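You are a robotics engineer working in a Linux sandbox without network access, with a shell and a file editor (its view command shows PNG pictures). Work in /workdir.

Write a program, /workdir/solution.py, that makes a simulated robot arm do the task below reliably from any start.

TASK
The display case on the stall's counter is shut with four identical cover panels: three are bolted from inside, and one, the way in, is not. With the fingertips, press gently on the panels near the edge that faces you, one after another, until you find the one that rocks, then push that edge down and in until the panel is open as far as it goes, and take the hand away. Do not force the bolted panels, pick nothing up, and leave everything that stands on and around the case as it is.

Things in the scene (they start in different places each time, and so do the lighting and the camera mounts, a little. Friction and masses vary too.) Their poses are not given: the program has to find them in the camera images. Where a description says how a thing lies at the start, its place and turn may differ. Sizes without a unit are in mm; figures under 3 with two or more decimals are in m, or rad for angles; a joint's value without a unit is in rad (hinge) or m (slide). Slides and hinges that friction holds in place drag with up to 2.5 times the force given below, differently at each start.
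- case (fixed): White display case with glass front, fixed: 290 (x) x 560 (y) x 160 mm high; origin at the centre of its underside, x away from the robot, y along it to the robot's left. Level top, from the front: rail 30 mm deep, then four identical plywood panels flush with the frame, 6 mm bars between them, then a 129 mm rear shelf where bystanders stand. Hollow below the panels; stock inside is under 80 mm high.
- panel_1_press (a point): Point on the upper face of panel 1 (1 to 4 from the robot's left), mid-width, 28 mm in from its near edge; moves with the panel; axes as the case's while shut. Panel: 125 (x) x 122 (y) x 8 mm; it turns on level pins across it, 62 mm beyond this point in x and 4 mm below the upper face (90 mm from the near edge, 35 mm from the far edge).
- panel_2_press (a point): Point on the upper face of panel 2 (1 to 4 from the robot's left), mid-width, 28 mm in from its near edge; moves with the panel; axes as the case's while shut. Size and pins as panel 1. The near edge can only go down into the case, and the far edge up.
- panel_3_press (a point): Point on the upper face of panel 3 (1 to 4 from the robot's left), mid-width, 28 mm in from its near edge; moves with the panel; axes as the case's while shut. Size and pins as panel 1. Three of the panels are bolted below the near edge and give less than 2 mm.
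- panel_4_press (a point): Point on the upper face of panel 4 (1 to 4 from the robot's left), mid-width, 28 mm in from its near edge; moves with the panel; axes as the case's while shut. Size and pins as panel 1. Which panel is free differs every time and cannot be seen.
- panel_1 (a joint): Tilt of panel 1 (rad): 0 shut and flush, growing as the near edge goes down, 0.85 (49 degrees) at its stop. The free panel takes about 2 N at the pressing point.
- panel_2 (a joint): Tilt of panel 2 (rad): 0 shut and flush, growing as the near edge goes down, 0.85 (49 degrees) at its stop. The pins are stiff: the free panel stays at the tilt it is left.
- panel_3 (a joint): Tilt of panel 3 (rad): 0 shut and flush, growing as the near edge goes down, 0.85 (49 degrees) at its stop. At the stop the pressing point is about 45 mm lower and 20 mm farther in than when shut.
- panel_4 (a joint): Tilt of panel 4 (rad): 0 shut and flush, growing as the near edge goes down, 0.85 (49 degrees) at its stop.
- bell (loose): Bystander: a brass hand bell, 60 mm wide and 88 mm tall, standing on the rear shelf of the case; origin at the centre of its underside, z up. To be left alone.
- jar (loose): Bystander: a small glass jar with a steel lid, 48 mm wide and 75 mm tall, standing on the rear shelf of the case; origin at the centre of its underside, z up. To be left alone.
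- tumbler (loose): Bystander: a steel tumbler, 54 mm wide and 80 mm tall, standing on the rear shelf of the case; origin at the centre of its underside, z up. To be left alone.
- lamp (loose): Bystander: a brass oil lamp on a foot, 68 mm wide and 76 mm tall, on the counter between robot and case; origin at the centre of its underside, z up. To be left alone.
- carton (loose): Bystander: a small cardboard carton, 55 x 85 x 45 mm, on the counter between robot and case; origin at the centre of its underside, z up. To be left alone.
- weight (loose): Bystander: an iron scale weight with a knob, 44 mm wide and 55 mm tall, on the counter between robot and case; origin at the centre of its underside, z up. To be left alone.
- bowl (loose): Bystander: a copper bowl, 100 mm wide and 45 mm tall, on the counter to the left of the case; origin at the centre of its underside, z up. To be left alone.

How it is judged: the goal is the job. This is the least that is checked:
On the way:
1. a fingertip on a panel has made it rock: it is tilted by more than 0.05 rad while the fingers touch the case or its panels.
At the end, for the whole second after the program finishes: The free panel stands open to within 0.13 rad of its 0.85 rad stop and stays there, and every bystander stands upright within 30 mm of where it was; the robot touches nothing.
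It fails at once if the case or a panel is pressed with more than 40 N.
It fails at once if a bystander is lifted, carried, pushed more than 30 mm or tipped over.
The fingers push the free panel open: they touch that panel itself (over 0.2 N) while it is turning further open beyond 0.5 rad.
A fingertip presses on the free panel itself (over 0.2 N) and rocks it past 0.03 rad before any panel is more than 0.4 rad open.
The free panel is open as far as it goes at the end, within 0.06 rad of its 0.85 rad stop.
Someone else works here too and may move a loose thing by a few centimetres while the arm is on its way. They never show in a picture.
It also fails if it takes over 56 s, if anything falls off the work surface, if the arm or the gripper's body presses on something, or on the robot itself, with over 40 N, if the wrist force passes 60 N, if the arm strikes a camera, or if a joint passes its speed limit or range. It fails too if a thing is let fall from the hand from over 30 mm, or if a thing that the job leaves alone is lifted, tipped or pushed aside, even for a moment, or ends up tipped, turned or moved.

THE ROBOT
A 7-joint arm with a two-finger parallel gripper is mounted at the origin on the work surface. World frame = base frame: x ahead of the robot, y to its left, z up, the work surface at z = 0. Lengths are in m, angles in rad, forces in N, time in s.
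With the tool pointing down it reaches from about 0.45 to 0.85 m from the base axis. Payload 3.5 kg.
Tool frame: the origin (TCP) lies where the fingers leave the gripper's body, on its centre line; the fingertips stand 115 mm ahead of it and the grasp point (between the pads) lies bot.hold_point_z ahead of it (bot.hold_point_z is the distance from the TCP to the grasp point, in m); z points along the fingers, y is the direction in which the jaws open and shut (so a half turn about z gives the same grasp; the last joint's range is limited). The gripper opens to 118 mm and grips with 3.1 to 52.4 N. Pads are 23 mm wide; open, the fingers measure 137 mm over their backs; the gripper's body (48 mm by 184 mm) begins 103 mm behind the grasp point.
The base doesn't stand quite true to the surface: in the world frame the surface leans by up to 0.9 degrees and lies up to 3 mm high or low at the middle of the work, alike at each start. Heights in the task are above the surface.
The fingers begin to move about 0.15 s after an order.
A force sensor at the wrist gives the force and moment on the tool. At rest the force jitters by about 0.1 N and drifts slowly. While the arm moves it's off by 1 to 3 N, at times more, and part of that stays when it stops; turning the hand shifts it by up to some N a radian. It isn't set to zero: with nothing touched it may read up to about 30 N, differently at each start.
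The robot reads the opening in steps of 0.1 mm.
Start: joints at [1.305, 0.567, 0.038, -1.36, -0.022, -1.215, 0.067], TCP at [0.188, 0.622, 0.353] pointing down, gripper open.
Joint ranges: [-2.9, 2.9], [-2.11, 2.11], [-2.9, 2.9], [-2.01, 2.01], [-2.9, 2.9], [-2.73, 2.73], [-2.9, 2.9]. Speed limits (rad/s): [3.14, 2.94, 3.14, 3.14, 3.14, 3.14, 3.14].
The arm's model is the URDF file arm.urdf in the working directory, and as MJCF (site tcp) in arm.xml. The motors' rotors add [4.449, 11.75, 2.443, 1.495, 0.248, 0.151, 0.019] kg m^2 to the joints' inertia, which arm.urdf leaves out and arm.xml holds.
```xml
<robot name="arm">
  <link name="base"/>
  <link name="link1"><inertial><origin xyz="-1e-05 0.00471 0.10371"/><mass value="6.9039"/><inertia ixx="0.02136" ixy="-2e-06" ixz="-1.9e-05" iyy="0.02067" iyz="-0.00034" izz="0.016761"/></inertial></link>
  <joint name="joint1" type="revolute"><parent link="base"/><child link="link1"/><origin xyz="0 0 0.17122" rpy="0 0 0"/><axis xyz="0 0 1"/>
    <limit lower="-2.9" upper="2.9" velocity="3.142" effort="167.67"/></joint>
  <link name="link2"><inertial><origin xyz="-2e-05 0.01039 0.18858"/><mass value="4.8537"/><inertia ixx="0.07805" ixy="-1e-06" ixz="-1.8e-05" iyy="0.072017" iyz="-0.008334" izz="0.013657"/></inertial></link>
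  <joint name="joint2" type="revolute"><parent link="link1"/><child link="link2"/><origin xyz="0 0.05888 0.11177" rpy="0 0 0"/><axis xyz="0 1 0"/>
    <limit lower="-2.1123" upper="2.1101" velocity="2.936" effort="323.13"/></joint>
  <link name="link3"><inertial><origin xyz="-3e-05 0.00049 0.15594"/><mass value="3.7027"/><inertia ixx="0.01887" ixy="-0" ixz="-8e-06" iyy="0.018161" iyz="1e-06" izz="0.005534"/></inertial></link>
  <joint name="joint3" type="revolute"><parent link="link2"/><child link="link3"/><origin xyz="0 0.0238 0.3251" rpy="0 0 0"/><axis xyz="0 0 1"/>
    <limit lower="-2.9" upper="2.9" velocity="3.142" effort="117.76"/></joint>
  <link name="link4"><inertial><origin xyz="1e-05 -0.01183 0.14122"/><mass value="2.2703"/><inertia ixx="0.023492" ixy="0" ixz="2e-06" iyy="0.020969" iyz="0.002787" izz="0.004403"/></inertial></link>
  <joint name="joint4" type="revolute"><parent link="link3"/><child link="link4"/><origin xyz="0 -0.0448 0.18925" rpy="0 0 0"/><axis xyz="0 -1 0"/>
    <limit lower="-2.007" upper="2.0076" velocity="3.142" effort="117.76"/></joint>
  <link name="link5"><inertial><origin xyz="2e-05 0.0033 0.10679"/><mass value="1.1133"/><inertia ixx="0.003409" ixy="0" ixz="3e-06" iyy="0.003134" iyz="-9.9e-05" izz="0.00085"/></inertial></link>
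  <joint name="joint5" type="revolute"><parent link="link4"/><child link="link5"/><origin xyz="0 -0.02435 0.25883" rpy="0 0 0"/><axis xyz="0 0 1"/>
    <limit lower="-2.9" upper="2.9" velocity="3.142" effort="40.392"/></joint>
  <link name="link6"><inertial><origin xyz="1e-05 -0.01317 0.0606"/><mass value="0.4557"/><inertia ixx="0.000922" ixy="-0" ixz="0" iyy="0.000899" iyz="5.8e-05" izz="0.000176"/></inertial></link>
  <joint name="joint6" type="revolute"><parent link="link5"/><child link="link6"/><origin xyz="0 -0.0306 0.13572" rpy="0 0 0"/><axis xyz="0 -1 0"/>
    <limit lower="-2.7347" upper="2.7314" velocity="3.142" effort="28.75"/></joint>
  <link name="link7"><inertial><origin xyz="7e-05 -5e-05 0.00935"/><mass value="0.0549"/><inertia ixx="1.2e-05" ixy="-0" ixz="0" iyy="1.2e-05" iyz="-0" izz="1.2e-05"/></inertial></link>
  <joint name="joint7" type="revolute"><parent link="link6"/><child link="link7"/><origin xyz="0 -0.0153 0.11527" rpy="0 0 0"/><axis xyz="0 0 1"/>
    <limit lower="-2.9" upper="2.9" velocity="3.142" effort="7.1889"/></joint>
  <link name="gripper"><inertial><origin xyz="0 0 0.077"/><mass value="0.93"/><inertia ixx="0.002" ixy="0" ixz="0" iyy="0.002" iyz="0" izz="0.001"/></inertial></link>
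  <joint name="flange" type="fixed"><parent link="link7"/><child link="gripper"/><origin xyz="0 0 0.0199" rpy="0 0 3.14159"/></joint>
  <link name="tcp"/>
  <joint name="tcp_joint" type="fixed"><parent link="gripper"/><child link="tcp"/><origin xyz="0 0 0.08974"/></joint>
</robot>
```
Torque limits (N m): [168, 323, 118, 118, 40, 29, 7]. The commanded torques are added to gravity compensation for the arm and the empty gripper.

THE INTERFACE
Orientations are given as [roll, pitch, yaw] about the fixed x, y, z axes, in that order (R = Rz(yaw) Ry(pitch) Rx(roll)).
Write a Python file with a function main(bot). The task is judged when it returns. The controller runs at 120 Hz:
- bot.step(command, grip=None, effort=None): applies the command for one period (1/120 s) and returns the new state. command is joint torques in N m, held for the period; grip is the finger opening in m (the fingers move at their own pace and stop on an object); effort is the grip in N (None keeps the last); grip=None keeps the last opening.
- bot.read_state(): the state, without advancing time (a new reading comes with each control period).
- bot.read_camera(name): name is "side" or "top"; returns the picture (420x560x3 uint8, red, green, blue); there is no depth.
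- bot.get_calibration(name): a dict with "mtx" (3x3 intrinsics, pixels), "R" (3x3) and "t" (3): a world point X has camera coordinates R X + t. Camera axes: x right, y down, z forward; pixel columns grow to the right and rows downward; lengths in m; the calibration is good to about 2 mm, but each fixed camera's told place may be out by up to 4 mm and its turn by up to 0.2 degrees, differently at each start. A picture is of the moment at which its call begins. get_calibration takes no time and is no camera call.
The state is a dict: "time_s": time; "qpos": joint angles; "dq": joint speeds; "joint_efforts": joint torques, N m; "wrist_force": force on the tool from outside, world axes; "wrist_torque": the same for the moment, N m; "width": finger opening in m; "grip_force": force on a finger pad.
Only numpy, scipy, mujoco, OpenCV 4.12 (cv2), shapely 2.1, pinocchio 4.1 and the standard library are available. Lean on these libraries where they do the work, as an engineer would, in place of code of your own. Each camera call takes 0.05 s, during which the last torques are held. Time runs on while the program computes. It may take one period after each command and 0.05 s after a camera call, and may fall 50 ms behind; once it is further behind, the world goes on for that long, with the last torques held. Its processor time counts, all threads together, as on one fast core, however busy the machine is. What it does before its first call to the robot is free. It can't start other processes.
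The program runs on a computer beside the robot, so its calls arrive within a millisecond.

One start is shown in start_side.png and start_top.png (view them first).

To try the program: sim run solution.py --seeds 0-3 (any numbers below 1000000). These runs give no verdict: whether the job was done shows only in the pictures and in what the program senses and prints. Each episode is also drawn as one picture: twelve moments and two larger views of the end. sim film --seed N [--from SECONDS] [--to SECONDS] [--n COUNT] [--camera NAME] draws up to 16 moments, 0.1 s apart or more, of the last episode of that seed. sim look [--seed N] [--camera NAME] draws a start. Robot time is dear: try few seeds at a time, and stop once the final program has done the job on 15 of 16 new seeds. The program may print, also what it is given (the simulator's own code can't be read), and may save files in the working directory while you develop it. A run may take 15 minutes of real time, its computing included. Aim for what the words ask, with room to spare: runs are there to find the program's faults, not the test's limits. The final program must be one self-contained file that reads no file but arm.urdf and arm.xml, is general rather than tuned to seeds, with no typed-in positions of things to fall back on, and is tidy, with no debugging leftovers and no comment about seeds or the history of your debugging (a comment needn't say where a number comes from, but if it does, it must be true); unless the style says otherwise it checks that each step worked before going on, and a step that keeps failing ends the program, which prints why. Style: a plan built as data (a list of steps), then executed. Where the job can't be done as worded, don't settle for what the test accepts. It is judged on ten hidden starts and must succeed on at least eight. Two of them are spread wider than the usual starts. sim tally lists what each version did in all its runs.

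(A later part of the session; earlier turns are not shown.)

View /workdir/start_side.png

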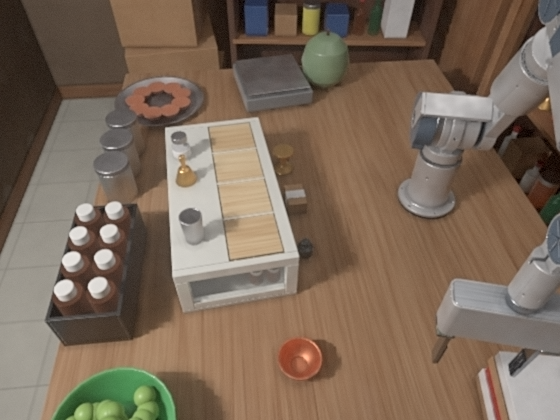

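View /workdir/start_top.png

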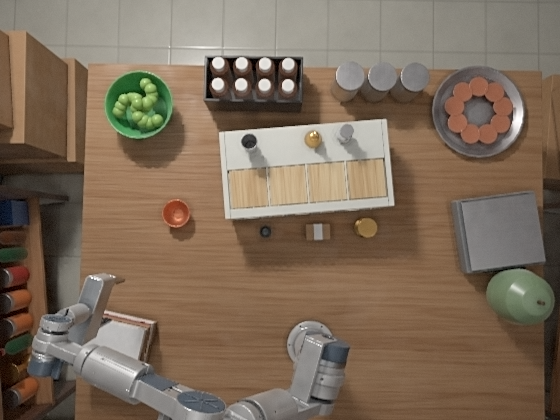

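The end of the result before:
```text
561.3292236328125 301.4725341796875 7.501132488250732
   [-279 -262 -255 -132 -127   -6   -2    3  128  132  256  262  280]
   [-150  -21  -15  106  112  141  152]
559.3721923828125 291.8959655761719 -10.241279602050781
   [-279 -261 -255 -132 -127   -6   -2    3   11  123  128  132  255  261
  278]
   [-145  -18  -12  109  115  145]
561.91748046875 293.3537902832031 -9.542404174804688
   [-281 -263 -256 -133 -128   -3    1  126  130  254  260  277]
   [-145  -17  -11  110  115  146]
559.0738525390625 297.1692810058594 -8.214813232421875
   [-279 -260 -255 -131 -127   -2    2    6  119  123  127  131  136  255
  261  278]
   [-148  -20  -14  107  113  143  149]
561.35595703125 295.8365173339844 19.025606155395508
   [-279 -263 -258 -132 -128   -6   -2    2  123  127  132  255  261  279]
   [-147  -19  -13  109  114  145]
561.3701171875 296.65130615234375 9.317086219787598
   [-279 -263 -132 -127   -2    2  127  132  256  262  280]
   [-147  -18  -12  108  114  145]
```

```bash
cd /workdir; cat > solution.py <<'E'
"""Find the display case's one unbolted panel by touch and push it open to its stop.

The case is located in both cameras.  The shut fingers then press on the panels in
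turn: a bolted panel pushes back, the free one lets the fingertips sink.  That panel
is followed round its pins until the wrist feels the stop.
"""
from collections import deque

import cv2
import mujoco
import numpy as np
from scipy.spatial.transform import Rotation

DT = 1 / 120
UP = np.array([0.0, 0.0, 1.0])
CAMERAS = ("top", "side")

# The case in its own frame (m, rad).
CASE_HALF_X, CASE_HALF_Y, CASE_TOP = 0.145, 0.280, 0.160
PANEL_NEAR, PANEL_FAR, PANEL_HALF_Y = -0.112, 0.013, 0.061
PANEL_Y = (0.195, 0.065, -0.065, -0.195)
PIN_X, PIN_DEPTH = -0.022, 0.004
STOP_TILT = 0.85

# The hand touches with the far edge of the shut fingertips, the only part of them
# that can stay on a tilting panel.
TIP_IN_TOOL = np.array([-0.0115, 0.0, 0.115])
PRESS_RADIUS = 0.057        # from the pins to that edge
SHUT_EFFORT = 10.0
MAX_LEAN = 0.40             # any more brings the gripper's body over the rear shelf
JOINT_MARGIN = 0.07

TRAVEL_HEIGHT = 0.14        # above the case's top: clears what stands on the shelf
HOVER_HEIGHT = 0.025
HEIGHT_DOUBT = 0.010        # how far the top may be from its nominal height
ROCK_DEPTH = 0.008          # far more than a bolted panel gives
PROBE_SPEED, PUSH_SPEED = 0.007, 0.015
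TOUCH_FORCE, BOLTED_FORCE, STOP_FORCE, BUMP_FORCE = 1.0, 9.0, 12.0, 20.0


class StepFailed(Exception):
    """A step's check did not pass; the step may be tried again."""


class Abort(Exception):
    """It is not safe to go on."""


# ---------------------------------------------------------------- vision

def rot_z(angle):
    return Rotation.from_euler("z", angle).as_matrix()


def saturation(image):
    """Colour saturation tells wood from white paint, in light and in shadow."""
    return cv2.cvtColor(image.astype(np.float32) / 255, cv2.COLOR_RGB2HSV)[..., 1]


def grid(half_x, half_y, cell):
    """Coordinates of a plan view's cells: x along the columns, y along the rows."""
    nx, ny = round(half_x / cell), round(half_y / cell)
    return np.meshgrid(np.arange(-nx, nx + 1) * cell, np.arange(-ny, ny + 1) * cell)


def sample(image, calib, points):
    """The image's values at world points (rows x columns x 3)."""
    pixels = (points @ np.asarray(calib["R"]).T + calib["t"]) @ np.asarray(calib["mtx"]).T
    uv = (pixels[..., :2] / pixels[..., 2:]).astype(np.float32)
    return cv2.remap(image, uv, None, cv2.INTER_LINEAR, borderMode=cv2.BORDER_REPLICATE)


def to_world(pose, x, y, z):
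    """Case coordinates to world coordinates, for a case at pose (x, y, yaw)."""
    local = np.stack(np.broadcast_arrays(x, y, z), axis=-1)
    return local @ rot_z(pose[2]).T + [pose[0], pose[1], 0.0]


def wood_pattern(x, y, cell):
    """1 where wood shows from above (panels, counter), 0 on the white frame."""
    def box(dx, dy, half_x, half_y):
        return (np.clip((half_x - abs(dx)) / cell + 0.5, 0, 1)
                * np.clip((half_y - abs(dy)) / cell + 0.5, 0, 1))

    middle, half = (PANEL_NEAR + PANEL_FAR) / 2, (PANEL_FAR - PANEL_NEAR) / 2
    panels = sum(box(x - middle, y - py, half, PANEL_HALF_Y) for py in PANEL_Y)
    return (1 - box(x, y, CASE_HALF_X, CASE_HALF_Y) + panels).astype(np.float32)


def search_case(sat, calib):
    """Rough pose of the case: template search over all that the arm can reach."""
    cell = 0.008
    template = wood_pattern(*grid(CASE_HALF_X + 0.02, CASE_HALF_Y + 0.02, cell), cell)
    x, y = grid(0.48, 0.72, cell)
    x = x + 0.6
    best_score, best_pose = -1.0, None
    for yaw in np.arange(-0.9, 0.91, 0.05):
        points = to_world((0.0, 0.0, yaw), x, y, CASE_TOP)
        scores = cv2.matchTemplate(sample(sat, calib, points), template, cv2.TM_CCOEFF_NORMED)
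        _, score, _, (col, row) = cv2.minMaxLoc(scores)
        if score > best_score:
            centre = points[row + template.shape[0] // 2, col + template.shape[1] // 2]
            best_score, best_pose = score, np.array([centre[0], centre[1], yaw])
    return best_pose


def refine_case(sat, calib, pose):
    """Align the row of panels and its white border; returns the pose and the match."""
    cell = 0.002
    middle = (PANEL_NEAR + PANEL_FAR) / 2
    x, y = grid(0.084, CASE_HALF_Y - 0.006, cell)
    template = wood_pattern(x + middle, y, cell)
    pad = 20
    wide_x, wide_y = grid(x.max() + pad * cell, y.max() + pad * cell, cell)
    view = sample(sat, calib, to_world(pose, wide_x + middle, wide_y, CASE_TOP))
    warp = np.array([[1, 0, pad], [0, 1, pad]], np.float32)
    criteria = (cv2.TERM_CRITERIA_COUNT | cv2.TERM_CRITERIA_EPS, 30, 1e-4)
    try:
        match, warp = cv2.findTransformECC(template, view, warp, cv2.MOTION_EUCLIDEAN,
                                           criteria, None, 7)
    except cv2.error:
        return pose, 0.0
    origin = warp @ [(x.max() - middle) / cell, y.max() / cell, 1] * cell
    centre = to_world(pose, origin[0] - wide_x.max() + middle, origin[1] - wide_y.max(), 0.0)
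    return np.array([centre[0], centre[1], pose[2] + np.arctan2(warp[1, 0], warp[0, 0])]), match


def find_case(views):
    """Pose (x, y, yaw) of the case, averaged over the cameras that see it well."""
    sats = {name: (saturation(image), calib) for name, (image, calib) in views.items()}
    rough = search_case(*sats["top"])
    fits = [refine_case(sat, calib, rough) for sat, calib in sats.values()]
    poses = np.array([pose for pose, match in fits if match > 0.7])
    if len(poses) == 0:
        raise StepFailed("the case is not recognised in either camera")
    if np.ptp(poses[:, :2], axis=0).max() > 0.025:
        raise StepFailed("the cameras disagree on where the case is")
    return poses.mean(axis=0)


# ---------------------------------------------------------------- arm

def smooth(u):
    """Minimum-jerk progress from 0 to 1."""
    return u ** 3 * (10 - 15 * u + 6 * u * u)


class Arm:
    """Kinematics of the fingertip edge, a joint servo and the wrist force."""

    STIFFNESS, DAMPING, INTEGRAL = 700.0, 42.0, 3000.0      # per unit of inertia
    INTEGRAL_LIMIT = np.array([15.0, 20.0, 12.0, 12.0, 4.0, 4.0, 1.5])
    SOLVED_JOINTS = [0, 1, 3, 4, 5, 6]                      # joint 3 stays put

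    def __init__(self, bot):
        self.model = mujoco.MjModel.from_xml_path("arm.xml")
        self.model.opt.gravity[:] = 0                       # the robot compensates it
        self.data = mujoco.MjData(self.model)
        self.bot = bot
        self.state = bot.read_state()
        self.q_ref = np.array(self.state["qpos"])
        self.dq_ref = np.zeros(7)
        self.integral = np.zeros(7)
        self.grip = None
        self.forces = deque([np.array(self.state["wrist_force"])], maxlen=30)
        self.force_zero = self.forces[0]

    def kinematics(self, q):
        """Position of the fingertip edge and rotation of the tool."""
        self.data.qpos[:] = q
        mujoco.mj_kinematics(self.model, self.data)
        site = self.data.site("tcp")
        rotation = site.xmat.reshape(3, 3).copy()
        return site.xpos + rotation @ TIP_IN_TOOL, rotation

    def solve(self, position, rotation, q):
        """Inverse kinematics from the guess q; None if it does not converge."""
        q = q.copy()
        jacobian = np.zeros((6, 7))
        for _ in range(50):
            tip, tool = self.kinematics(q)
            turn = cv2.Rodrigues(rotation @ tool.T)[0].ravel()
            error = np.concatenate([position - tip, turn])
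            if np.linalg.norm(error[:3]) < 1e-7 and np.linalg.norm(turn) < 1e-4:
                return q
            mujoco.mj_comPos(self.model, self.data)
            mujoco.mj_jac(self.model, self.data, jacobian[:3], jacobian[3:], tip,
                          self.model.body("gripper").id)
            change = np.linalg.solve(jacobian[:, self.SOLVED_JOINTS], error)
            q[self.SOLVED_JOINTS] += change / max(1.0, abs(change).max() / 0.3)
        return None

    def in_range(self, q, margin):
        low, high = self.model.jnt_range.T
        return q is not None and np.all((q > low + margin) & (q < high - margin))

    def tip(self):
        return self.kinematics(self.state["qpos"])[0]

    def force(self):
        """Lightly smoothed force on the hand since the last tare."""
        return np.mean(list(self.forces)[-4:], axis=0) - self.force_zero

    def tare(self):
        self.force_zero = np.mean(self.forces, axis=0)

    def servo(self, q_next):
        """One period of computed-torque control towards q_next."""
        dq_next = (q_next - self.q_ref) / DT
        ddq = np.clip((dq_next - self.dq_ref) / DT, -8, 8)
        q, dq = self.state["qpos"], self.state["dq"]
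        self.data.qpos[:], self.data.qvel[:] = q, dq
        mujoco.mj_forward(self.model, self.data)
        inertia = np.zeros((7, 7))
        mujoco.mj_fullM(self.model, inertia, self.data.qM)
        error = self.q_ref - q
        self.integral = np.clip(self.integral + inertia @ error * self.INTEGRAL * DT,
                                -self.INTEGRAL_LIMIT, self.INTEGRAL_LIMIT)
        wanted = ddq + self.STIFFNESS * error + self.DAMPING * (dq_next - dq)
        torque = inertia @ wanted + self.data.qfrc_bias + self.integral
        self.state = self.bot.step(torque, grip=self.grip, effort=SHUT_EFFORT)
        self.q_ref, self.dq_ref = q_next, dq_next
        self.forces.append(np.array(self.state["wrist_force"]))

    def hold(self, seconds):
        for _ in range(round(seconds / DT)):
            self.servo(self.q_ref)

    def servo_tip(self, position, rotation):
        q = self.solve(position, rotation, self.q_ref)
        if not self.in_range(q, JOINT_MARGIN / 3) or abs(q - self.q_ref).max() > 2.0 * DT:
            raise Abort("the arm cannot follow the path")
        self.servo(q)

    def move(self, goal, rotation=None, speed=0.15, guard=True):
        """Straight move of the fingertips, given up if the hand bumps into something."""
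        start, tool = self.kinematics(self.q_ref)
        turn = np.zeros(3) if rotation is None else Rotation.from_matrix(rotation @ tool.T).as_rotvec()
        seconds = 0.35 + max(np.linalg.norm(goal - start) / speed, np.linalg.norm(turn) / 0.6)
        self.tare()
        for s in smooth(np.linspace(0, 1, round(seconds / DT))[1:]):
            self.servo_tip(start + s * (goal - start), cv2.Rodrigues(s * turn)[0] @ tool)
            if guard:
                self.check_free()
        self.check_arrived(goal)

    def swing(self, q_goal):
        """Joint-space move for the long way to and from the case."""
        start = self.q_ref
        seconds = 0.6 + abs(q_goal - start).max() / 0.6
        self.tare()
        for s in smooth(np.linspace(0, 1, round(seconds / DT))[1:]):
            self.servo(start + s * (q_goal - start))
            self.check_free()
        self.check_arrived(self.kinematics(q_goal)[0])

    def check_free(self):
        if np.linalg.norm(self.force()) > BUMP_FORCE:
            raise Abort("the hand met something on its way")

    def check_arrived(self, goal):
        for _ in range(10):
            self.hold(0.1)
            if np.linalg.norm(self.tip() - goal) < 0.003:
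                return
        raise StepFailed("the hand did not reach its goal")

    def creep(self, path, length, speed):
        """Follow path(distance) slowly, yielding each period so the caller can stop."""
        rotation = self.kinematics(self.q_ref)[1]
        distance, rate = 0.0, 0.0
        while distance < length:
            rate = min(speed, rate + 0.1 * DT)
            distance += rate * DT
            self.servo_tip(path(distance), rotation)
            yield distance


# ---------------------------------------------------------------- the job

class Job:
    """The steps of the plan and what they have found out."""

    def __init__(self, bot):
        self.bot = bot
        self.arm = Arm(bot)
        self.q_home = self.arm.q_ref.copy()
        self.case = None            # (x, y, yaw)
        self.tool = None            # rotation of the hand at the panels
        self.q_above = None         # joints high above the first panel
        self.top = CASE_TOP         # height of the panels, corrected by touch
        self.free = None            # index of the panel that rocks

    def point(self, panel, tilt=0.0, radius=PRESS_RADIUS):
        """World point on a panel's upper face, radius from its pins."""
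        c, s = np.cos(tilt), np.sin(tilt)
        return to_world(self.case, PIN_X - radius * c - PIN_DEPTH * s, PANEL_Y[panel],
                        self.top - PIN_DEPTH - radius * s + PIN_DEPTH * c)

    def normal(self, tilt):
        return rot_z(self.case[2]) @ [-np.sin(tilt), 0.0, np.cos(tilt)]

    def look(self):
        self.arm.hold(0.2)
        return {name: (self.bot.read_camera(name), self.bot.get_calibration(name))
                for name in CAMERAS}

    def locate_case(self):
        self.case = find_case(self.look())
        print(f"case at x {self.case[0]:.3f}, y {self.case[1]:.3f}, yaw {self.case[2]:.3f}")

    def choose_hand_pose(self):
        """Jaws along the case, leaning outwards only as much as a near case demands."""
        lowest = [self.point(panel, tilt) - HEIGHT_DOUBT * UP
                  for panel in range(4) for tilt in (0.0, 0.5, STOP_TILT + 0.1)]
        above = self.point(0) + TRAVEL_HEIGHT * UP
        for lean in np.arange(0.0, MAX_LEAN + 0.01, 0.05):
            tool = Rotation.from_euler("yz", [np.pi + lean, self.case[2]]).as_matrix()
            q = self.arm.solve(above, tool, self.q_home)
            if self.arm.in_range(q, JOINT_MARGIN) and all(
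                    self.arm.in_range(self.arm.solve(p, tool, q), JOINT_MARGIN) for p in lowest):
                self.tool, self.q_above = tool, q
                print(f"hand leans {lean:.2f} rad")
                return
        raise Abort("the panels are out of reach")

    def raise_hand(self):
        goal = self.arm.kinematics(self.q_home)[0]
        goal[2] = CASE_TOP + TRAVEL_HEIGHT
        self.arm.grip = 0.0
        self.arm.move(goal)

    def shut_fingers(self):
        self.arm.grip = 0.0
        for _ in range(20):
            self.arm.hold(0.1)
            if self.arm.state["width"] < 0.003:
                return
        raise StepFailed("the fingers do not shut")

    def go_to_case(self):
        self.arm.swing(self.q_above)

    def probe(self, panel):
        """Press gently on a panel until it pushes back or sinks."""
        if self.free is not None:
            return
        arm = self.arm
        hover = self.point(panel) + HOVER_HEIGHT * UP
        arm.move(hover, self.tool)
        clearance = HEIGHT_DOUBT + 0.005
        start = self.point(panel) + clearance * UP
        arm.move(start)
        for distance in arm.creep(lambda d: start - d * UP,
                                  clearance + HEIGHT_DOUBT + ROCK_DEPTH, PROBE_SPEED):
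            if distance < 0.003:
                arm.tare()
            elif arm.force()[2] > BOLTED_FORCE:
                self.top = arm.tip()[2]
                print(f"panel {panel + 1} is bolted (top at {self.top:.4f})")
                arm.move(hover, guard=False)
                return
        print(f"panel {panel + 1} rocks")
        self.free = panel

    def push_open(self):
        arm = self.arm
        if self.free is None:
            raise Abort("no panel rocks")
        start = arm.kinematics(arm.q_ref)[0]
        first = np.arcsin((self.top - start[2]) / PRESS_RADIUS)
        offset = start - self.point(self.free, first)

        def arc(distance):
            return (self.point(self.free, first + distance / PRESS_RADIUS)
                    + offset * max(0.0, 1 - distance / 0.02))

        for distance in arm.creep(arc, (STOP_TILT + 0.3 - first) * PRESS_RADIUS, PROBE_SPEED):
            tilt = first + distance / PRESS_RADIUS
            if arm.force() @ self.normal(min(tilt, STOP_TILT)) > STOP_FORCE:
                print("stop at", tilt)
                return
        raise Abort("no stop")

    def withdraw(self):
        arm = self.arm
        arm.move(arm.kinematics(arm.q_ref)[0] + 0.008 * self.normal(STOP_TILT), guard=False)
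        arm.move(self.point(self.free) + TRAVEL_HEIGHT * UP)

    def go_home(self):
        goal, tool = self.arm.kinematics(self.q_home)
        goal[2] = CASE_TOP + TRAVEL_HEIGHT
        self.arm.swing(self.arm.solve(goal, tool, self.q_home))


PLAN = [
    (Job.locate_case,), (Job.choose_hand_pose,), (Job.raise_hand,), (Job.shut_fingers,), (Job.go_to_case,),
    (Job.probe, 0), (Job.probe, 1), (Job.probe, 2), (Job.probe, 3), (Job.push_open,), (Job.withdraw,), (Job.go_home,)]


def main(bot):
    job = Job(bot)
    for step, *args in PLAN:
        print(step.__name__, job.arm.state["time_s"])
        step(job, *args)
    job.end = job.look()
    return job
E
cat > off.py <<'E'
import pickle,glob,time,numpy as np,solution as S
class B:
    def read_state(s): return dict(qpos=np.array([1.305, 0.567, 0.038, -1.36, -0.022, -1.215, 0.067]),wrist_force=np.zeros(3))
for f in sorted(glob.glob('data/g_*.pkl')):
    d=pickle.load(open(f,'rb'));t=time.process_time();p=S.find_case(d);t=time.process_time()-t
    r=S.search_case(S.saturation(d['top'][0]),d['top'][1])
    print(f,round(t,3),r.round(3),[(lambda a:(a[0].round(4),round(a[1],2)))(S.refine_case(S.saturation(i),c,r)) for i,c in d.values()])
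    j=S.Job(B());j.case=p;t=time.process_time();j.choose_hand_pose();print(j.q_above.round(2),time.process_time()-t)
print(j.arm.kinematics(j.q_home), j.tool)
for x in (.42,.45,.48,.5,.55,.75,.8):
  for yaw in (0,.45,-.45):
    j.case=np.array([x,0,yaw]); print(x,yaw,end=' ')
    try: j.choose_hand_pose()
    except S.Abort as e: print(e)
E
python3 off.py
```

```text
data/g_17c7c0.pkl 0.303 [ 0.635  0.025 -0.15 ] [(array([ 0.6355,  0.0286, -0.1289]), 0.96), (array([ 0.6373,  0.0392, -0.127 ]), 0.96)]
Traceback (most recent call last):
  File "/workdir/off.py", line 8, in <module>
    j=S.Job(B());j.case=p;t=time.process_time();j.choose_hand_pose();print(j.q_above.round(2),time.process_time()-t)
                                                ~~~~~~~~~~~~~~~~~~^^
  File "/workdir/solution.py", line 325, in choose_hand_pose
    raise Abort("the panels are out of reach")
solution.Abort: the panels are out of reach
```

```bash
cd /workdir; cat > t.py <<'E'
import numpy as np,solution as S
class B:
    def read_state(s): return dict(qpos=np.array([1.305, 0.567, 0.038, -1.36, -0.022, -1.215, 0.067]),wrist_force=np.zeros(3))
a=S.Arm(B());print(a.kinematics(a.q_ref))
tool=S.Rotation.from_euler("yz",[np.pi,0]).as_matrix();print(tool)
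print(a.solve(np.array([.55,.2,.3]),tool,a.q_ref))
E
python3 t.py
```

```text
(array([0.18445642, 0.611369  , 0.23810387]), array([[ 2.88893722e-01,  9.57361151e-01,  2.09338763e-04],
       [ 9.57361174e-01, -2.88893718e-01, -5.10540183e-05],
       [ 1.15995199e-05,  2.15161989e-04, -9.99999977e-01]]))
[[-1.0000000e+00  0.0000000e+00  1.2246468e-16]
 [ 0.0000000e+00  1.0000000e+00  0.0000000e+00]
 [-1.2246468e-16  0.0000000e+00 -1.0000000e+00]]
[ 0.38580994  0.38650313  0.038      -1.48962254 -0.01501443 -1.26575135
 -2.71607112]
```

```bash
cd /workdir; sed -i 's/np.array(\[-0.0115, 0.0, 0.115\])/np.array([0.0115, 0.0, 0.115])/; s/from_euler("yz", \[np.pi + lean, self.case\[2\]\])/from_euler("xyz", [np.pi, lean, self.case[2]])/' solution.py; python3 off.py
```

```text
data/g_17c7c0.pkl 0.311 [ 0.635  0.025 -0.15 ] [(array([ 0.6355,  0.0286, -0.1289]), 0.96), (array([ 0.6373,  0.0392, -0.127 ]), 0.96)]
hand leans 0.00 rad
[ 0.42  0.47  0.04 -1.36 -0.02 -1.31  0.59] 0.02114539000000004
data/g_21ee1a.pkl 0.249 [0.568 0.017 0.2  ] [(array([0.5697, 0.0198, 0.1794]), 0.95), (array([0.5715, 0.0179, 0.1773]), 0.94)]
hand leans 0.10 rad
[ 0.43  0.29  0.04 -1.63  0.02 -1.32  0.28] 0.02468122199999989
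data/g_3d4132.pkl 0.271 [0.581 0.12  0.15 ] [(array([0.5813, 0.1232, 0.1669]), 0.96), (array([0.5832, 0.128 , 0.1715]), 0.96)]
hand leans 0.00 rad
[ 0.61  0.34  0.04 -1.56 -0.01 -1.24  0.48] 0.015788666999999812
data/g_612025.pkl 0.238 [ 0.618 -0.02   0.15 ] [(array([ 0.6198, -0.0228,  0.1441]), 0.95), (array([ 0.6252, -0.013 ,  0.1517]), 0.95)]
hand leans 0.00 rad
[ 0.34  0.3   0.04 -1.61 -0.01 -1.23  0.24] 0.02021397899999977
data/g_b07214.pkl 0.256 [ 0.536 -0.025 -0.35 ] [(array([ 0.5389, -0.027 , -0.3324]), 0.96), (array([ 0.535 , -0.0196, -0.3309]), 0.96)]
hand leans 0.20 rad
[ 0.31  0.44  0.04 -1.4   0.11 -1.46  0.66] 0.0439522099999996
data/g_dcdb2f.pkl 0.231 [ 0.57 -0.03 -0.15] [(array([ 0.5713, -0.0335, -0.1626]), 0.97), (array([ 0.5706, -0.0279, -0.1635]), 0.96)]
hand leans 0.05 rad
[ 0.35  0.36  0.04 -1.53  0.01 -1.3   0.54] 0.02521346099999988
(array([0.19110097, 0.6333883 , 0.23810414]), array([[ 2.88893722e-01,  9.57361151e-01,  2.09338763e-04],
       [ 9.57361174e-01, -2.88893718e-01, -5.10540183e-05],
       [ 1.15995199e-05,  2.15161989e-04, -9.99999977e-01]])) [[ 9.85501090e-01 -1.62343826e-01 -4.93161582e-02]
 [-1.62140939e-01 -9.86734251e-01  8.11380957e-03]
 [-4.99791693e-02  1.22298005e-16 -9.98750260e-01]]
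0.42 0 the panels are out of reach
0.42 0.45 the panels are out of reach
0.42 -0.45 the panels are out of reach
0.45 0 the panels are out of reach
0.45 0.45 the panels are out of reach
0.45 -0.45 the panels are out of reach
0.48 0 hand leans 0.35 rad
0.48 0.45 the panels are out of reach
0.48 -0.45 the panels are out of reach
0.5 0 hand leans 0.25 rad
0.5 0.45 the panels are out of reach
0.5 -0.45 the panels are out of reach
0.55 0 hand leans 0.10 rad
0.55 0.45 hand leans 0.30 rad
0.55 -0.45 hand leans 0.30 rad
0.75 0 hand leans 0.00 rad
0.75 0.45 hand leans 0.00 rad
0.75 -0.45 hand leans 0.00 rad
0.8 0 hand leans 0.00 rad
0.8 0.45 hand leans 0.00 rad
0.8 -0.45 hand leans 0.00 rad
```

```bash
cd /workdir; cat > mkdev.sh <<'E'
cat solution.py > dev.py
cat >> dev.py <<'F'

import pickle
_main=main; LOG=[]; PICS=[]
_servo=Arm.servo
def _s(self,q):
    _servo(self,q); s=self.state
    LOG.append(np.r_[s['time_s'],s['qpos'],q,s['wrist_force'],self.force(),s['width'],s['joint_efforts'],self.integral])
Arm.servo=_s
_look=Job.look
JOB=[]
def _l(self):
    v=_look(self); PICS.append(v); JOB[:]=[self]; return v
Job.look=_l
def main(bot):
    try: _main(bot)
    finally:
        j=JOB[0]; n='data/run_%03d_%03d.pkl'%(j.case[0]*1000,(j.case[2]+.5)*1000); print(n)
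        pickle.dump(dict(log=np.array(LOG),pics=PICS,case=j.case,top=j.top,free=j.free),open(n,'wb'))
F
E
sh mkdev.sh; sim run dev.py --seeds 0
```

```text
seed 0: stopped at 0.00 s: the program stopped with an error, or used up its computing time (0.0 s)
  peaks (forces smoothed over 0.04 s; joint_speed as a share of its limit): {'wrist_N': 0.0, 'joint_speed': 0.0}
  printed:
    Traceback (most recent call last):
      File "/workdir/dev.py", line 422, in main
        try: _main(bot)
             ~~~~~^^^^^
      File "/workdir/dev.py", line 405, in main
        step(job, *args)
        ~~~~^^^^^^^^^^^^
      File "/workdir/dev.py", line 309, in locate_case
        self.case = find_case(self.look())
                              ~~~~~~~~~^^
      File "/workdir/dev.py", line 419, in _l
        v=_look(self); PICS.append(v); JOB[:]=[self]; return v
      File "/workdir/dev.py", line 304, in look
        self.arm.hold(0.2)
        ~~~~~~~~~~~~~^^^^^
      File "/workdir/dev.py", line 227, in hold
        self.servo(self.q_ref)
        ~~~~~~~~~~^^^^^^^^^^^^
      File "/workdir/dev.py", line 413, in _s
        _servo(self,q); s=self.state
        ~~~~~~^^^^^^^^
      File "/workdir/dev.py", line 215, in servo
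        mujoco.mj_fullM(self.model, inertia, self.data.qM)
        ~~~~~~~~~~~~~~~^^^^^^^^^^^^^^^^^^^^^^^^^^^^^^^^^^^
    TypeError: mj_fullM(): incompatible function arguments. The following argument types are supported:
        1. (m: mujoco._structs.MjModel, d: mujoco._structs.MjData, dst: typing.Annotated[numpy.typing.NDArray[numpy.float64], "[m, n]", "flags.writeable", "flags.c_contiguous"]) -> None
    
    Invoked with: <mujoco._structs.MjModel object at 0x7f5ed951af70>, array([[0., 0., 0., 0., 0., 0., 0.],
           [0., 0., 0., 0., 0., 0., 0.],
           [0., 0., 0., 0., 0., 0., 0.],
           [0., 0., 0., 0., 0., 0., 0.],
           [0., 0., 0., 0., 0., 0., 0.],
           [0., 0., 0., 0., 0., 0., 0.],
           [0., 0., 0., 0., 0., 0., 0.]]), array([ 6.30367166e+00,  1.47361097e+01, -2.20831331e-01,  3.01373761e+00,
            1.62978139e-01,  8.52443693e-01,  2.05295266e+00, -7.54113739e-04,
           -5.96531198e-01, -1.36685045e-03,  2.93547592e-01, -3.01787742e-02,
            1.08403803e-01,  3.40586447e-02,  1.39220432e-01,  1.98302081e-01,
           -3.70198287e-03,  7.88865424e-02,  2.42137063e-02,  2.11449791e-02,
            1.00829951e-02,  1.96120004e-02, -3.09240521e-07,  3.52716621e-04,
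            2.01991396e-05, -8.52577657e-04, -3.77370904e-07, -1.00950145e-03])
    
    During handling of the above exception, another exception occurred:
    
    Traceback (most recent call last):
      File "/workdir/dev.py", line 424, in main
        j=JOB[0]; n='data/run_%03d_%03d.pkl'%(j.case[0]*1000,(j.case[2]+.5)*1000); print(n)
          ~~~^^^
    IndexError: list index out of range
    locate_case 0.0
1 run
```

```bash
cd /workdir; sed -i 's/mj_fullM(self.model, inertia, self.data.qM)/mj_fullM(self.model, self.data, inertia)/' solution.py; sh mkdev.sh; sim run dev.py --seeds 0
```

```text
seed 0: ran (21.13 s, 0.07 s of it while the program computed)
  peaks (forces smoothed over 0.04 s; joint_speed as a share of its limit): {'wrist_N': 13.24, 'joint_speed': 0.26}
  printed:
    locate_case 0.0
    case at x 0.537, y -0.023, yaw -0.332
    choose_hand_pose 0.2
    hand leans 0.20 rad
    raise_hand 0.2
    shut_fingers 1.2333
    go_to_case 1.3333
    probe 3.6833
    panel 1 rocks
    probe 10.15
    probe 10.15
    probe 10.15
    push_open 10.15
    stop at 0.9065540946400372
    withdraw 14.9417
    go_home 17.1833
    data/run_536_168.pkl
seed 0 drawn, picture: /workdir/pics/film_8_0.png
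1 run
```

View /workdir/pics/film_8_0.png

```bash
cd /workdir; cat > ana.py <<'E'
import sys,pickle,numpy as np,solution as S
np.set_printoptions(precision=2,suppress=True,linewidth=200)
class B:
    def read_state(s): return dict(qpos=np.zeros(7),wrist_force=np.zeros(3))
a=S.Arm(B());d=pickle.load(open(sys.argv[1],'rb'));L=d['log'];c=d['case'];R=S.rot_z(c[2])
t0,t1,k=float(sys.argv[2]),float(sys.argv[3]),int(sys.argv[4])
for r in L[(L[:,0]>t0)&(L[:,0]<t1)][::k]:
    p=a.kinematics(r[1:8])[0];pr=a.kinematics(r[8:15])[0]
    print('%.2f'%r[0],(p-[c[0],c[1],0])@R*1e3,'err',(p-pr)@R*1e3,'F',r[18:21]@R,'raw',(r[15:18]-L[0,15:18])@R)
E
python3 ana.py data/run_536_168.pkl 0 22 18
```

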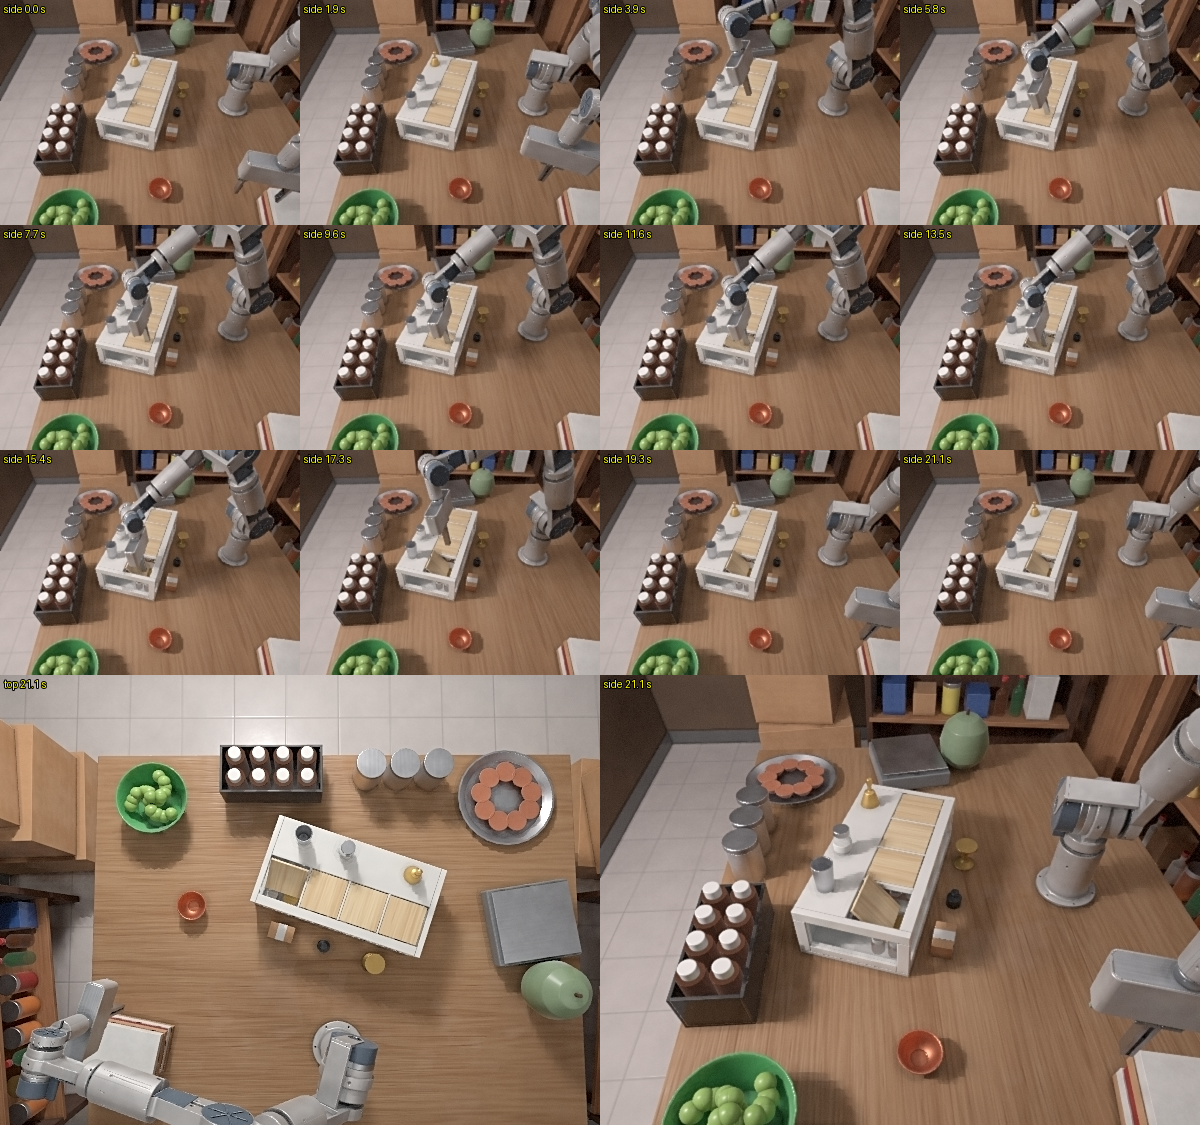

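```text
0.01 [-541.04  507.85  237.54] err [-0.02  0.01 -0.  ] F [-0.1  -0.05  0.01] raw [0. 0. 0.]
0.16 [-541.02  507.85  237.56] err [0.01 0.01 0.01] F [-0.03  0.03 -0.02] raw [ 0.06  0.15 -0.17]
0.48 [-541.01  507.85  237.61] err [ 0.01  0.01 -1.39] F [ 0.05 -0.04 -0.33] raw [ 0.37  0.01 -0.9 ]
0.63 [-541.01  509.75  249.4 ] err [ 0.01  1.91 -1.94] F [-0.48  0.19 -0.86] raw [-0.25  0.54 -1.1 ]
0.78 [-540.51  509.07  272.33] err [ 0.51  1.23 -0.93] F [-1.08 -0.32  0.42] raw [-0.88  0.22  0.2 ]
0.93 [-540.05  508.33  292.2 ] err [ 0.97  0.49 -0.4 ] F [-0.08 -0.16 -0.18] raw [ 0.09 -0.04 -0.34]
1.08 [-539.88  507.82  299.88] err [ 1.14 -0.01  0.04] F [-0.21  0.21  0.3 ] raw [0.11 0.26 0.27]
1.23 [-539.89  507.73  300.25] err [ 1.13 -0.11  0.25] F [-0.04  0.04 -0.23] raw [ 0.14  0.03 -0.38]
1.38 [-539.86  507.73  300.24] err [ 1.09 -0.1   0.24] F [-0.05  0.01  0.03] raw [ 0.13  0.08 -0.2 ]
1.53 [-538.44  507.78  300.54] err [-1.27  0.42  0.57] F [-1.06  0.16  0.01] raw [-1.16  0.29 -0.24]
1.68 [-523.26  507.01  301.7 ] err [-0.69  1.67  1.84] F [-0.78  0.08 -0.06] raw [-0.94  0.24 -0.38]
1.83 [-494.22  502.33  302.14] err [-0.78  2.08  2.47] F [-0.86  0.48 -0.08] raw [-0.69  0.6  -0.17]
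1.98 [-450.04  490.93  300.5 ] err [-0.39  0.99  1.1 ] F [ 0.14 -0.2  -0.07] raw [-0.04  0.06 -0.19]
2.13 [-394.35  472.44  299.55] err [-0.25  0.5   0.44] F [-0.7   0.36  0.52] raw [-0.43  0.67  0.5 ]
2.28 [-332.16  444.83  299.07] err [-0.16  0.27  0.19] F [0.48 1.28 0.7 ] raw [1.07 1.99 0.28]
2.43 [-269.75  408.17  298.84] err [-0.13  0.22  0.06] F [ 0.99  0.52 -0.54] raw [ 1.15  0.85 -1.19]
2.58 [-212.79  364.69  298.84] err [-0.06  0.11  0.03] F [ 0.89 -0.3   0.46] raw [0.98 0.09 0.05]
2.73 [-165.5   318.85  298.99] err [-0.06  0.04 -0.  ] F [ 1.3   0.63 -1.31] raw [ 1.91  0.69 -1.74]
2.88 [-129.59  275.71  299.26] err [-0.03 -0.04  0.  ] F [ 1.65 -1.37  0.14] raw [ 2.01 -1.54 -0.03]
3.03 [-104.77  239.95  299.53] err [ 0.02 -0.09 -0.02] F [ 1.36 -2.22  0.78] raw [ 2.21 -1.29  0.79]
3.18 [-89.54 214.5  299.78] err [ 0.02 -0.17 -0.01] F [ 1.01 -1.44 -0.59] raw [ 1.49 -1.44 -0.7 ]
3.33 [-81.75 200.19 299.9 ] err [ 0.04 -0.2  -0.04] F [ 1.57 -1.55 -0.35] raw [ 1.51 -1.11 -0.59]
3.48 [-79.18 195.14 299.98] err [ 0.02 -0.25 -0.02] F [ 0.61 -0.88  0.05] raw [ 0.73 -0.64 -0.17]
3.63 [-78.97 194.77 300.  ] err [ 0.03 -0.23  0.  ] F [ 0.37 -0.63 -0.17] raw [ 0.48 -0.53 -0.57]
3.78 [-79.34 194.48 299.64] err [-0.34 -0.52  0.37] F [ 0.24 -0.02  0.39] raw [ 1.05 -0.77  0.03]
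3.93 [-83.62 191.12 293.04] err [-4.62 -3.88  2.18] F [-0.29 -0.22  0.28] raw [-0.1  -0.8  -0.24]
4.08 [-82.   192.3  272.36] err [-3.   -2.7   1.38] F [ 0.65 -0.32  0.94] raw [ 1.57 -1.21  0.16]
4.23 [-80.1  193.48 244.05] err [-1.1  -1.52  0.74] F [ 0.99 -0.54  0.45] raw [ 1.44 -1.42  0.05]
4.38 [-79.45 194.23 215.75] err [-0.45 -0.77  0.34] F [-0.32  0.04 -0.61] raw [-0.02 -0.5  -0.83]
4.53 [-79.18 194.79 195.03] err [-0.18 -0.21  0.08] F [ 0.44  0.13 -0.74] raw [ 1.16 -0.06 -1.12]
4.68 [-78.89 194.98 185.79] err [ 0.11 -0.02 -0.13] F [ 0.25 -0.48 -0.54] raw [ 0.78 -1.23 -0.43]
4.83 [-78.83 195.06 184.73] err [ 0.17  0.06 -0.27] F [ 0.23 -0.17 -0.08] raw [ 0.99 -0.69 -0.31]
4.98 [-78.93 195.01 184.14] err [ 0.07  0.01 -0.08] F [0.1  0.12 0.59] raw [ 1.18 -0.6   0.01]
5.13 [-78.97 194.84 178.3 ] err [ 0.03 -0.16 -0.02] F [-0.43 -0.23 -0.13] raw [ 0.62 -1.09 -0.91]
5.28 [-78.82 194.9  175.12] err [ 0.18 -0.1   0.12] F [ 0.15 -0.14  0.19] raw [ 1.21 -0.77 -0.29]
5.43 [-78.85 194.85 174.89] err [ 0.15 -0.15 -0.04] F [-0.04  0.18  0.1 ] raw [ 1.01 -0.66 -0.08]
5.58 [-79.23 194.56 173.97] err [-0.23 -0.44  0.04] F [-0.11 -0.13 -0.06] raw [ 0.9  -0.88 -0.1 ]
5.73 [-78.68 194.94 172.83] err [ 0.32 -0.06 -0.05] F [ 0.29 -0.03  0.07] raw [ 1.37 -0.8   0.14]
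5.88 [-78.75 194.86 171.81] err [ 0.25 -0.14 -0.02] F [0.02 0.05 0.04] raw [ 1.18 -0.72 -0.21]
6.03 [-79.18 195.28 170.78] err [-0.18  0.28 -0.  ] F [-0.14  0.33 -0.04] raw [ 1.13 -0.43 -0.36]
6.18 [-79.24 195.31 169.72] err [-0.24  0.31 -0.01] F [-0.19  0.23 -0.03] raw [ 1.03 -0.47 -0.21]
6.33 [-79.24 195.27 168.66] err [-0.24  0.27 -0.03] F [-0.07  0.05 -0.18] raw [ 1.14 -0.56 -0.41]
6.48 [-79.24 195.27 167.61] err [-0.24  0.27 -0.03] F [-0.18  0.19  0.03] raw [ 0.99 -0.49 -0.23]
6.63 [-79.22 195.24 166.58] err [-0.22  0.24  0.  ] F [-0.23  0.26 -0.04] raw [ 0.92 -0.41 -0.15]
6.78 [-79.18 195.3  165.53] err [-0.18  0.3  -0.  ] F [-0.24  0.13 -0.05] raw [ 0.78 -0.46 -0.25]
6.93 [-79.19 195.27 164.47] err [-0.19  0.27 -0.01] F [-0.48  0.31  0.04] raw [ 0.88 -0.34 -0.02]
7.08 [-79.17 195.27 163.42] err [-0.17  0.27 -0.02] F [-0.24  0.16 -0.06] raw [ 1.08 -0.44 -0.45]
7.23 [-79.14 195.25 162.4 ] err [-0.14  0.25  0.02] F [-0.34  0.33 -0.09] raw [ 0.89 -0.21 -0.34]
7.38 [-79.15 195.21 161.3 ] err [-0.15  0.21 -0.03] F [ 0.07  0.16 -0.16] raw [ 1.25 -0.71 -0.3 ]
7.53 [-79.15 195.2  160.26] err [-0.15  0.2  -0.02] F [ 0.07  0.24 -0.21] raw [ 1.2  -0.42 -0.47]
7.68 [-79.09 195.19 159.26] err [-0.09  0.19  0.03] F [ 0.03  0.32 -0.18] raw [ 1.14 -0.42 -0.21]
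7.83 [-79.13 195.12 158.18] err [-0.13  0.12 -0.  ] F [ 0.11  0.42 -0.21] raw [ 1.15 -0.36 -0.11]
7.98 [-79.08 195.14 157.15] err [-0.08  0.14  0.01] F [ 0.05  0.15 -0.16] raw [ 1.25 -0.57 -0.44]
8.13 [-79.11 195.1  156.22] err [-0.11  0.1   0.14] F [-0.12  0.64  2.03] raw [ 1.14 -0.05  1.59]
8.28 [-79.14 195.07 155.09] err [-0.14  0.07  0.06] F [-0.53  1.    2.09] raw [0.47 0.26 1.85]
8.43 [-79.14 195.07 154.04] err [-0.14  0.07  0.06] F [-1.09  0.96  2.25] raw [0.01 0.17 1.98]
8.58 [-79.14 195.06 152.95] err [-0.14  0.06  0.02] F [-1.11  1.44  2.1 ] raw [-0.05  0.93  1.77]
8.73 [-79.1  195.05 151.9 ] err [-0.1   0.05  0.02] F [-1.2   1.32  2.16] raw [-0.01  0.76  1.98]
8.88 [-79.08 195.03 150.8 ] err [-0.08  0.03 -0.03] F [-1.43  1.4   1.72] raw [-0.32  0.74  1.56]
9.03 [-79.02 195.04 149.77] err [-0.02  0.04 -0.01] F [-1.39  1.26  2.19] raw [-0.16  0.48  2.16]
9.18 [-78.98 195.05 148.73] err [ 0.02  0.05 -0.  ] F [-1.33  1.27  2.07] raw [-0.29  0.47  1.92]
9.33 [-78.91 195.07 147.66] err [ 0.09  0.07 -0.02] F [-1.04  1.25  2.05] raw [0.15 0.71 1.9 ]
9.48 [-78.8  195.07 146.64] err [0.2  0.07 0.  ] F [-0.68  1.1   2.07] raw [0.54 0.45 1.83]
9.63 [-78.71 195.09 145.59] err [0.29 0.09 0.01] F [-0.05  1.05  2.12] raw [1.09 0.4  1.77]
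9.78 [-78.63 195.1  144.55] err [0.37 0.1  0.01] F [0.22 0.6  2.18] raw [ 1.47 -0.11  1.86]
9.93 [-78.56 195.11 143.46] err [ 0.44  0.11 -0.02] F [0.84 0.59 2.33] raw [ 1.8  -0.11  2.11]
10.08 [-78.55 195.06 142.47] err [0.45 0.06 0.04] F [1.08 0.66 2.55] raw [2.22 0.14 2.15]
10.23 [-78.69 194.93 141.63] err [ 0.19 -0.07  0.02] F [0.97 0.71 2.38] raw [2.23 0.   2.2 ]
10.38 [-78.88 194.8  140.71] err [-0.37 -0.2   0.13] F [1.12 0.47 2.47] raw [ 2.18 -0.12  2.14]
10.53 [-78.64 194.92 139.68] err [-0.51 -0.08  0.12] F [ 0.47 -0.63  2.3 ] raw [ 1.72 -1.36  2.03]
10.68 [-78.39 195.07 138.65] err [-0.67  0.07  0.11] F [ 0.62 -1.44  2.44] raw [ 1.74 -2.02  2.23]
10.83 [-78.18 195.19 137.42] err [-0.87  0.19 -0.11] F [ 0.5  -1.59  2.45] raw [ 1.56 -2.24  2.21]
10.98 [-77.71 195.03 136.3 ] err [-0.85  0.03 -0.24] F [-1.32  0.71  1.72] raw [-0.19  0.24  1.48]
11.13 [-77.2  194.89 135.25] err [-0.79 -0.11 -0.29] F [-2.34  1.07  1.28] raw [-1.06  0.33  1.06]
11.28 [-76.63 194.75 134.18] err [-0.7  -0.25 -0.37] F [-2.74  1.16  1.18] raw [-1.61  0.56  0.85]
11.43 [-76.14 194.62 133.11] err [-0.7  -0.38 -0.46] F [-2.54  1.26  1.03] raw [-1.41  0.92  0.76]
11.58 [-75.69 194.59 132.05] err [-0.76 -0.41 -0.54] F [-2.58  1.53  1.23] raw [-1.41  0.91  0.94]
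11.73 [-75.21 194.52 130.94] err [-0.81 -0.48 -0.69] F [-2.23  1.55  1.44] raw [-0.81  0.95  1.16]
11.88 [-74.76 194.49 129.88] err [-0.91 -0.51 -0.79] F [-2.16  1.66  1.34] raw [-0.88  0.97  0.95]
12.03 [-74.26 194.43 128.74] err [-0.97 -0.57 -0.98] F [-1.54  1.78  1.15] raw [-0.28  1.12  0.98]
12.18 [-73.42 194.56 128.14] err [-0.71 -0.44 -0.64] F [-2.91 -0.04  0.71] raw [-1.71 -0.72  0.64]
12.33 [-72.65 194.7  127.52] err [-0.55 -0.3  -0.33] F [-3.22 -0.32  0.87] raw [-1.89 -0.81  0.87]
12.48 [-72.09 194.8  126.84] err [-0.59 -0.2  -0.08] F [-3.39 -0.45  0.96] raw [-1.96 -1.08  0.86]
12.63 [-71.61 194.77 126.07] err [-0.75 -0.23  0.06] F [-3.32 -0.21  0.96] raw [-2.35 -0.91  0.94]
12.78 [-71.15 194.76 125.27] err [-0.94 -0.24  0.16] F [-3.17  0.12  0.91] raw [-1.98 -0.47  0.72]
12.93 [-70.26 194.9  124.27] err [-0.72 -0.1   0.05] F [-3.1  -0.87  0.71] raw [-2.02 -1.43  0.52]
13.08 [-69.38 195.07 123.36] err [-0.49  0.07  0.01] F [-2.74 -1.06  0.95] raw [-1.52 -1.74  0.97]
13.23 [-68.67 195.16 122.47] err [-0.39  0.16 -0.02] F [-2.99 -1.34  0.8 ] raw [-1.85 -1.89  0.53]
13.38 [-68.02 195.23 121.63] err [-0.36  0.23 -0.02] F [-3.24 -1.45  0.69] raw [-2.04 -2.14  0.33]
13.53 [-67.37 195.3  120.79] err [-0.36  0.3  -0.02] F [-3.53 -1.26  0.76] raw [-2.37 -1.81  0.29]
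13.68 [-66.71 195.36 119.97] err [-0.35  0.36 -0.01] F [-3.12 -1.53  0.67] raw [-1.92 -2.1   0.49]
13.83 [-66.06 195.39 119.14] err [-0.37  0.39 -0.03] F [-3.25 -1.59  0.59] raw [-2.26 -2.33  0.33]
13.98 [-65.21 195.36 118.37] err [-0.21  0.36 -0.01] F [-4.14 -0.46  0.84] raw [-2.85 -1.04  0.54]
14.13 [-64.29 195.34 117.54] err [ 0.02  0.34 -0.04] F [-3.85  0.08  0.32] raw [-2.67 -0.49 -0.09]
14.28 [-63.59 195.34 116.78] err [ 0.    0.34 -0.04] F [-3.97  0.08  0.09] raw [-2.84 -0.41 -0.13]
14.43 [-62.82 195.32 116.03] err [ 0.04  0.32 -0.02] F [-3.74  0.39  0.03] raw [-2.47 -0.46 -0.49]
14.58 [-62.06 195.3  115.32] err [0.06 0.3  0.01] F [-3.72  0.51  0.08] raw [-2.55  0.08 -0.54]
14.73 [-61.36 195.32 114.57] err [ 0.    0.32 -0.  ] F [-3.65  0.45 -0.05] raw [-2.42 -0.12 -0.16]
14.88 [-60.8  195.33 113.89] err [-0.21  0.33  0.03] F [-5.87  0.43  3.66] raw [-5.24 -0.46  4.55]
15.03 [-60.67 195.34 113.72] err [ 0.15  0.34 -0.33] F [-4.28 -0.62  7.41] raw [-7.92 -0.88  9.55]
15.18 [-59.21 195.75 117.77] err [5.35 0.75 0.43] F [ 4.79 -0.64 -2.34] raw [ 1.01 -0.69 -0.1 ]
15.33 [-61.46 196.26 119.69] err [4.84 1.26 0.82] F [ 4.77 -0.36 -2.56] raw [ 0.97 -0.6  -0.54]
15.48 [-63.64 195.45 119.14] err [2.65 0.45 0.27] F [ 4.74 -0.36 -2.54] raw [ 0.64 -0.69 -0.21]
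15.63 [-64.29 195.3  119.3 ] err [ 2.04  0.3  -0.01] F [ 0.35  0.   -0.22] raw [ 1.45 -0.75 -0.64]
15.78 [-63.64 196.15 123.39] err [ 3.07  1.15 -1.36] F [ 0.64  0.61 -0.41] raw [ 1.95  0.25 -0.76]
15.93 [-67.4  194.44 136.38] err [ 0.33 -0.56 -2.81] F [ 0.11  0.62 -1.13] raw [ 1.15 -0.39 -1.23]
16.08 [-69.25 194.9  161.37] err [ 0.13 -0.1  -1.47] F [ 0.8   0.18 -0.17] raw [ 2.01 -0.51 -0.69]
16.23 [-71.48 195.23 192.37] err [ 0.03  0.23 -0.73] F [ 0.33 -0.06 -0.31] raw [ 1.24 -0.76 -0.69]
16.38 [-73.98 195.37 225.36] err [-0.18  0.37 -0.4 ] F [ 0.24 -0.6  -0.07] raw [ 0.75 -1.4  -0.43]
16.53 [-76.24 195.34 255.85] err [-0.33  0.34 -0.18] F [-0.25  0.66  0.72] raw [ 0.63 -0.33  0.58]
16.68 [-78.   195.29 279.67] err [-0.42  0.29 -0.  ] F [-0.35  0.31  0.76] raw [ 0.22 -0.67  0.21]
16.83 [-79.06 195.2  294.27] err [-0.48  0.2   0.15] F [0.17 0.47 0.66] raw [ 1.06 -0.39  0.15]
16.98 [-79.48 195.21 299.77] err [-0.51  0.21  0.21] F [ 0.13 -0.16  0.28] raw [ 1.41 -0.62  0.22]
17.13 [-79.49 195.22 300.25] err [-0.49  0.22  0.25] F [0.21 0.03 0.29] raw [ 1.2  -0.75 -0.09]
17.28 [-79.72 195.49 300.26] err [-0.52  0.11  0.27] F [ 0.2  -0.02 -0.14] raw [ 1.36 -0.78 -0.16]
17.43 [-82.69 199.63 300.47] err [-0.9  -0.76  0.53] F [ 0.05 -0.59 -0.92] raw [ 1.29 -1.57 -0.92]
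17.58 [-90.99 212.93 301.16] err [-1.43 -1.74  1.37] F [-0.26  0.37 -1.11] raw [ 1.38 -0.77 -0.76]
17.73 [-107.32  236.88  300.54] err [-2.54 -3.16  0.99] F [-0.81 -0.2  -0.37] raw [ 0.72 -0.85 -0.52]
17.88 [-131.52  272.93  299.88] err [-1.96 -2.82  0.62] F [ 0.65  0.94 -0.51] raw [ 1.93  0.15 -0.37]
18.03 [-166.03  317.45  299.2 ] err [-0.58 -1.36  0.21] F [-0.59  0.35 -0.6 ] raw [ 0.73 -0.58  0.01]
18.18 [-212.84  363.96  298.83] err [-0.1  -0.61  0.02] F [-0.12 -0.09 -1.1 ] raw [ 0.76 -1.58 -1.27]
18.33 [-269.56  407.67  298.77] err [ 0.06 -0.28 -0.  ] F [0.1  1.34 0.78] raw [1.48 0.48 1.13]
18.48 [-331.94  444.45  298.87] err [ 0.07 -0.12 -0.01] F [-0.56  1.07 -0.87] raw [ 0.71 -0.5  -1.4 ]
18.63 [-394.03  471.94  299.13] err [ 0.07 -0.    0.03] F [-1.97  2.51 -0.48] raw [-0.41  1.3  -0.68]
18.78 [-449.65  489.95  299.42] err [-0.    0.01  0.03] F [-1.25  1.28  0.95] raw [-0.28  0.74  0.99]
18.93 [-493.58  500.34  299.7 ] err [-0.13  0.08  0.03] F [-1.24  1.66 -0.2 ] raw [-0.34  1.17 -0.95]
19.08 [-522.76  505.42  299.89] err [-0.18  0.09  0.03] F [-2.19  0.68 -0.32] raw [-1.04  0.1  -0.71]
19.23 [-537.39  507.43  299.98] err [-0.23  0.07  0.01] F [-1.96  1.29  0.48] raw [-1.09  0.53  0.33]
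19.38 [-541.2   507.91  300.03] err [-0.24  0.08  0.03] F [-1.63  0.73 -0.42] raw [-0.42  0.06 -0.3 ]
19.53 [-541.27  507.91  300.03] err [-0.25  0.07  0.03] F [-1.19  0.78 -0.23] raw [-0.12 -0.   -0.42]
19.68 [-541.25  507.92  300.03] err [-0.23  0.08  0.03] F [-1.33  0.89 -0.27] raw [-0.06  0.05 -0.34]
```

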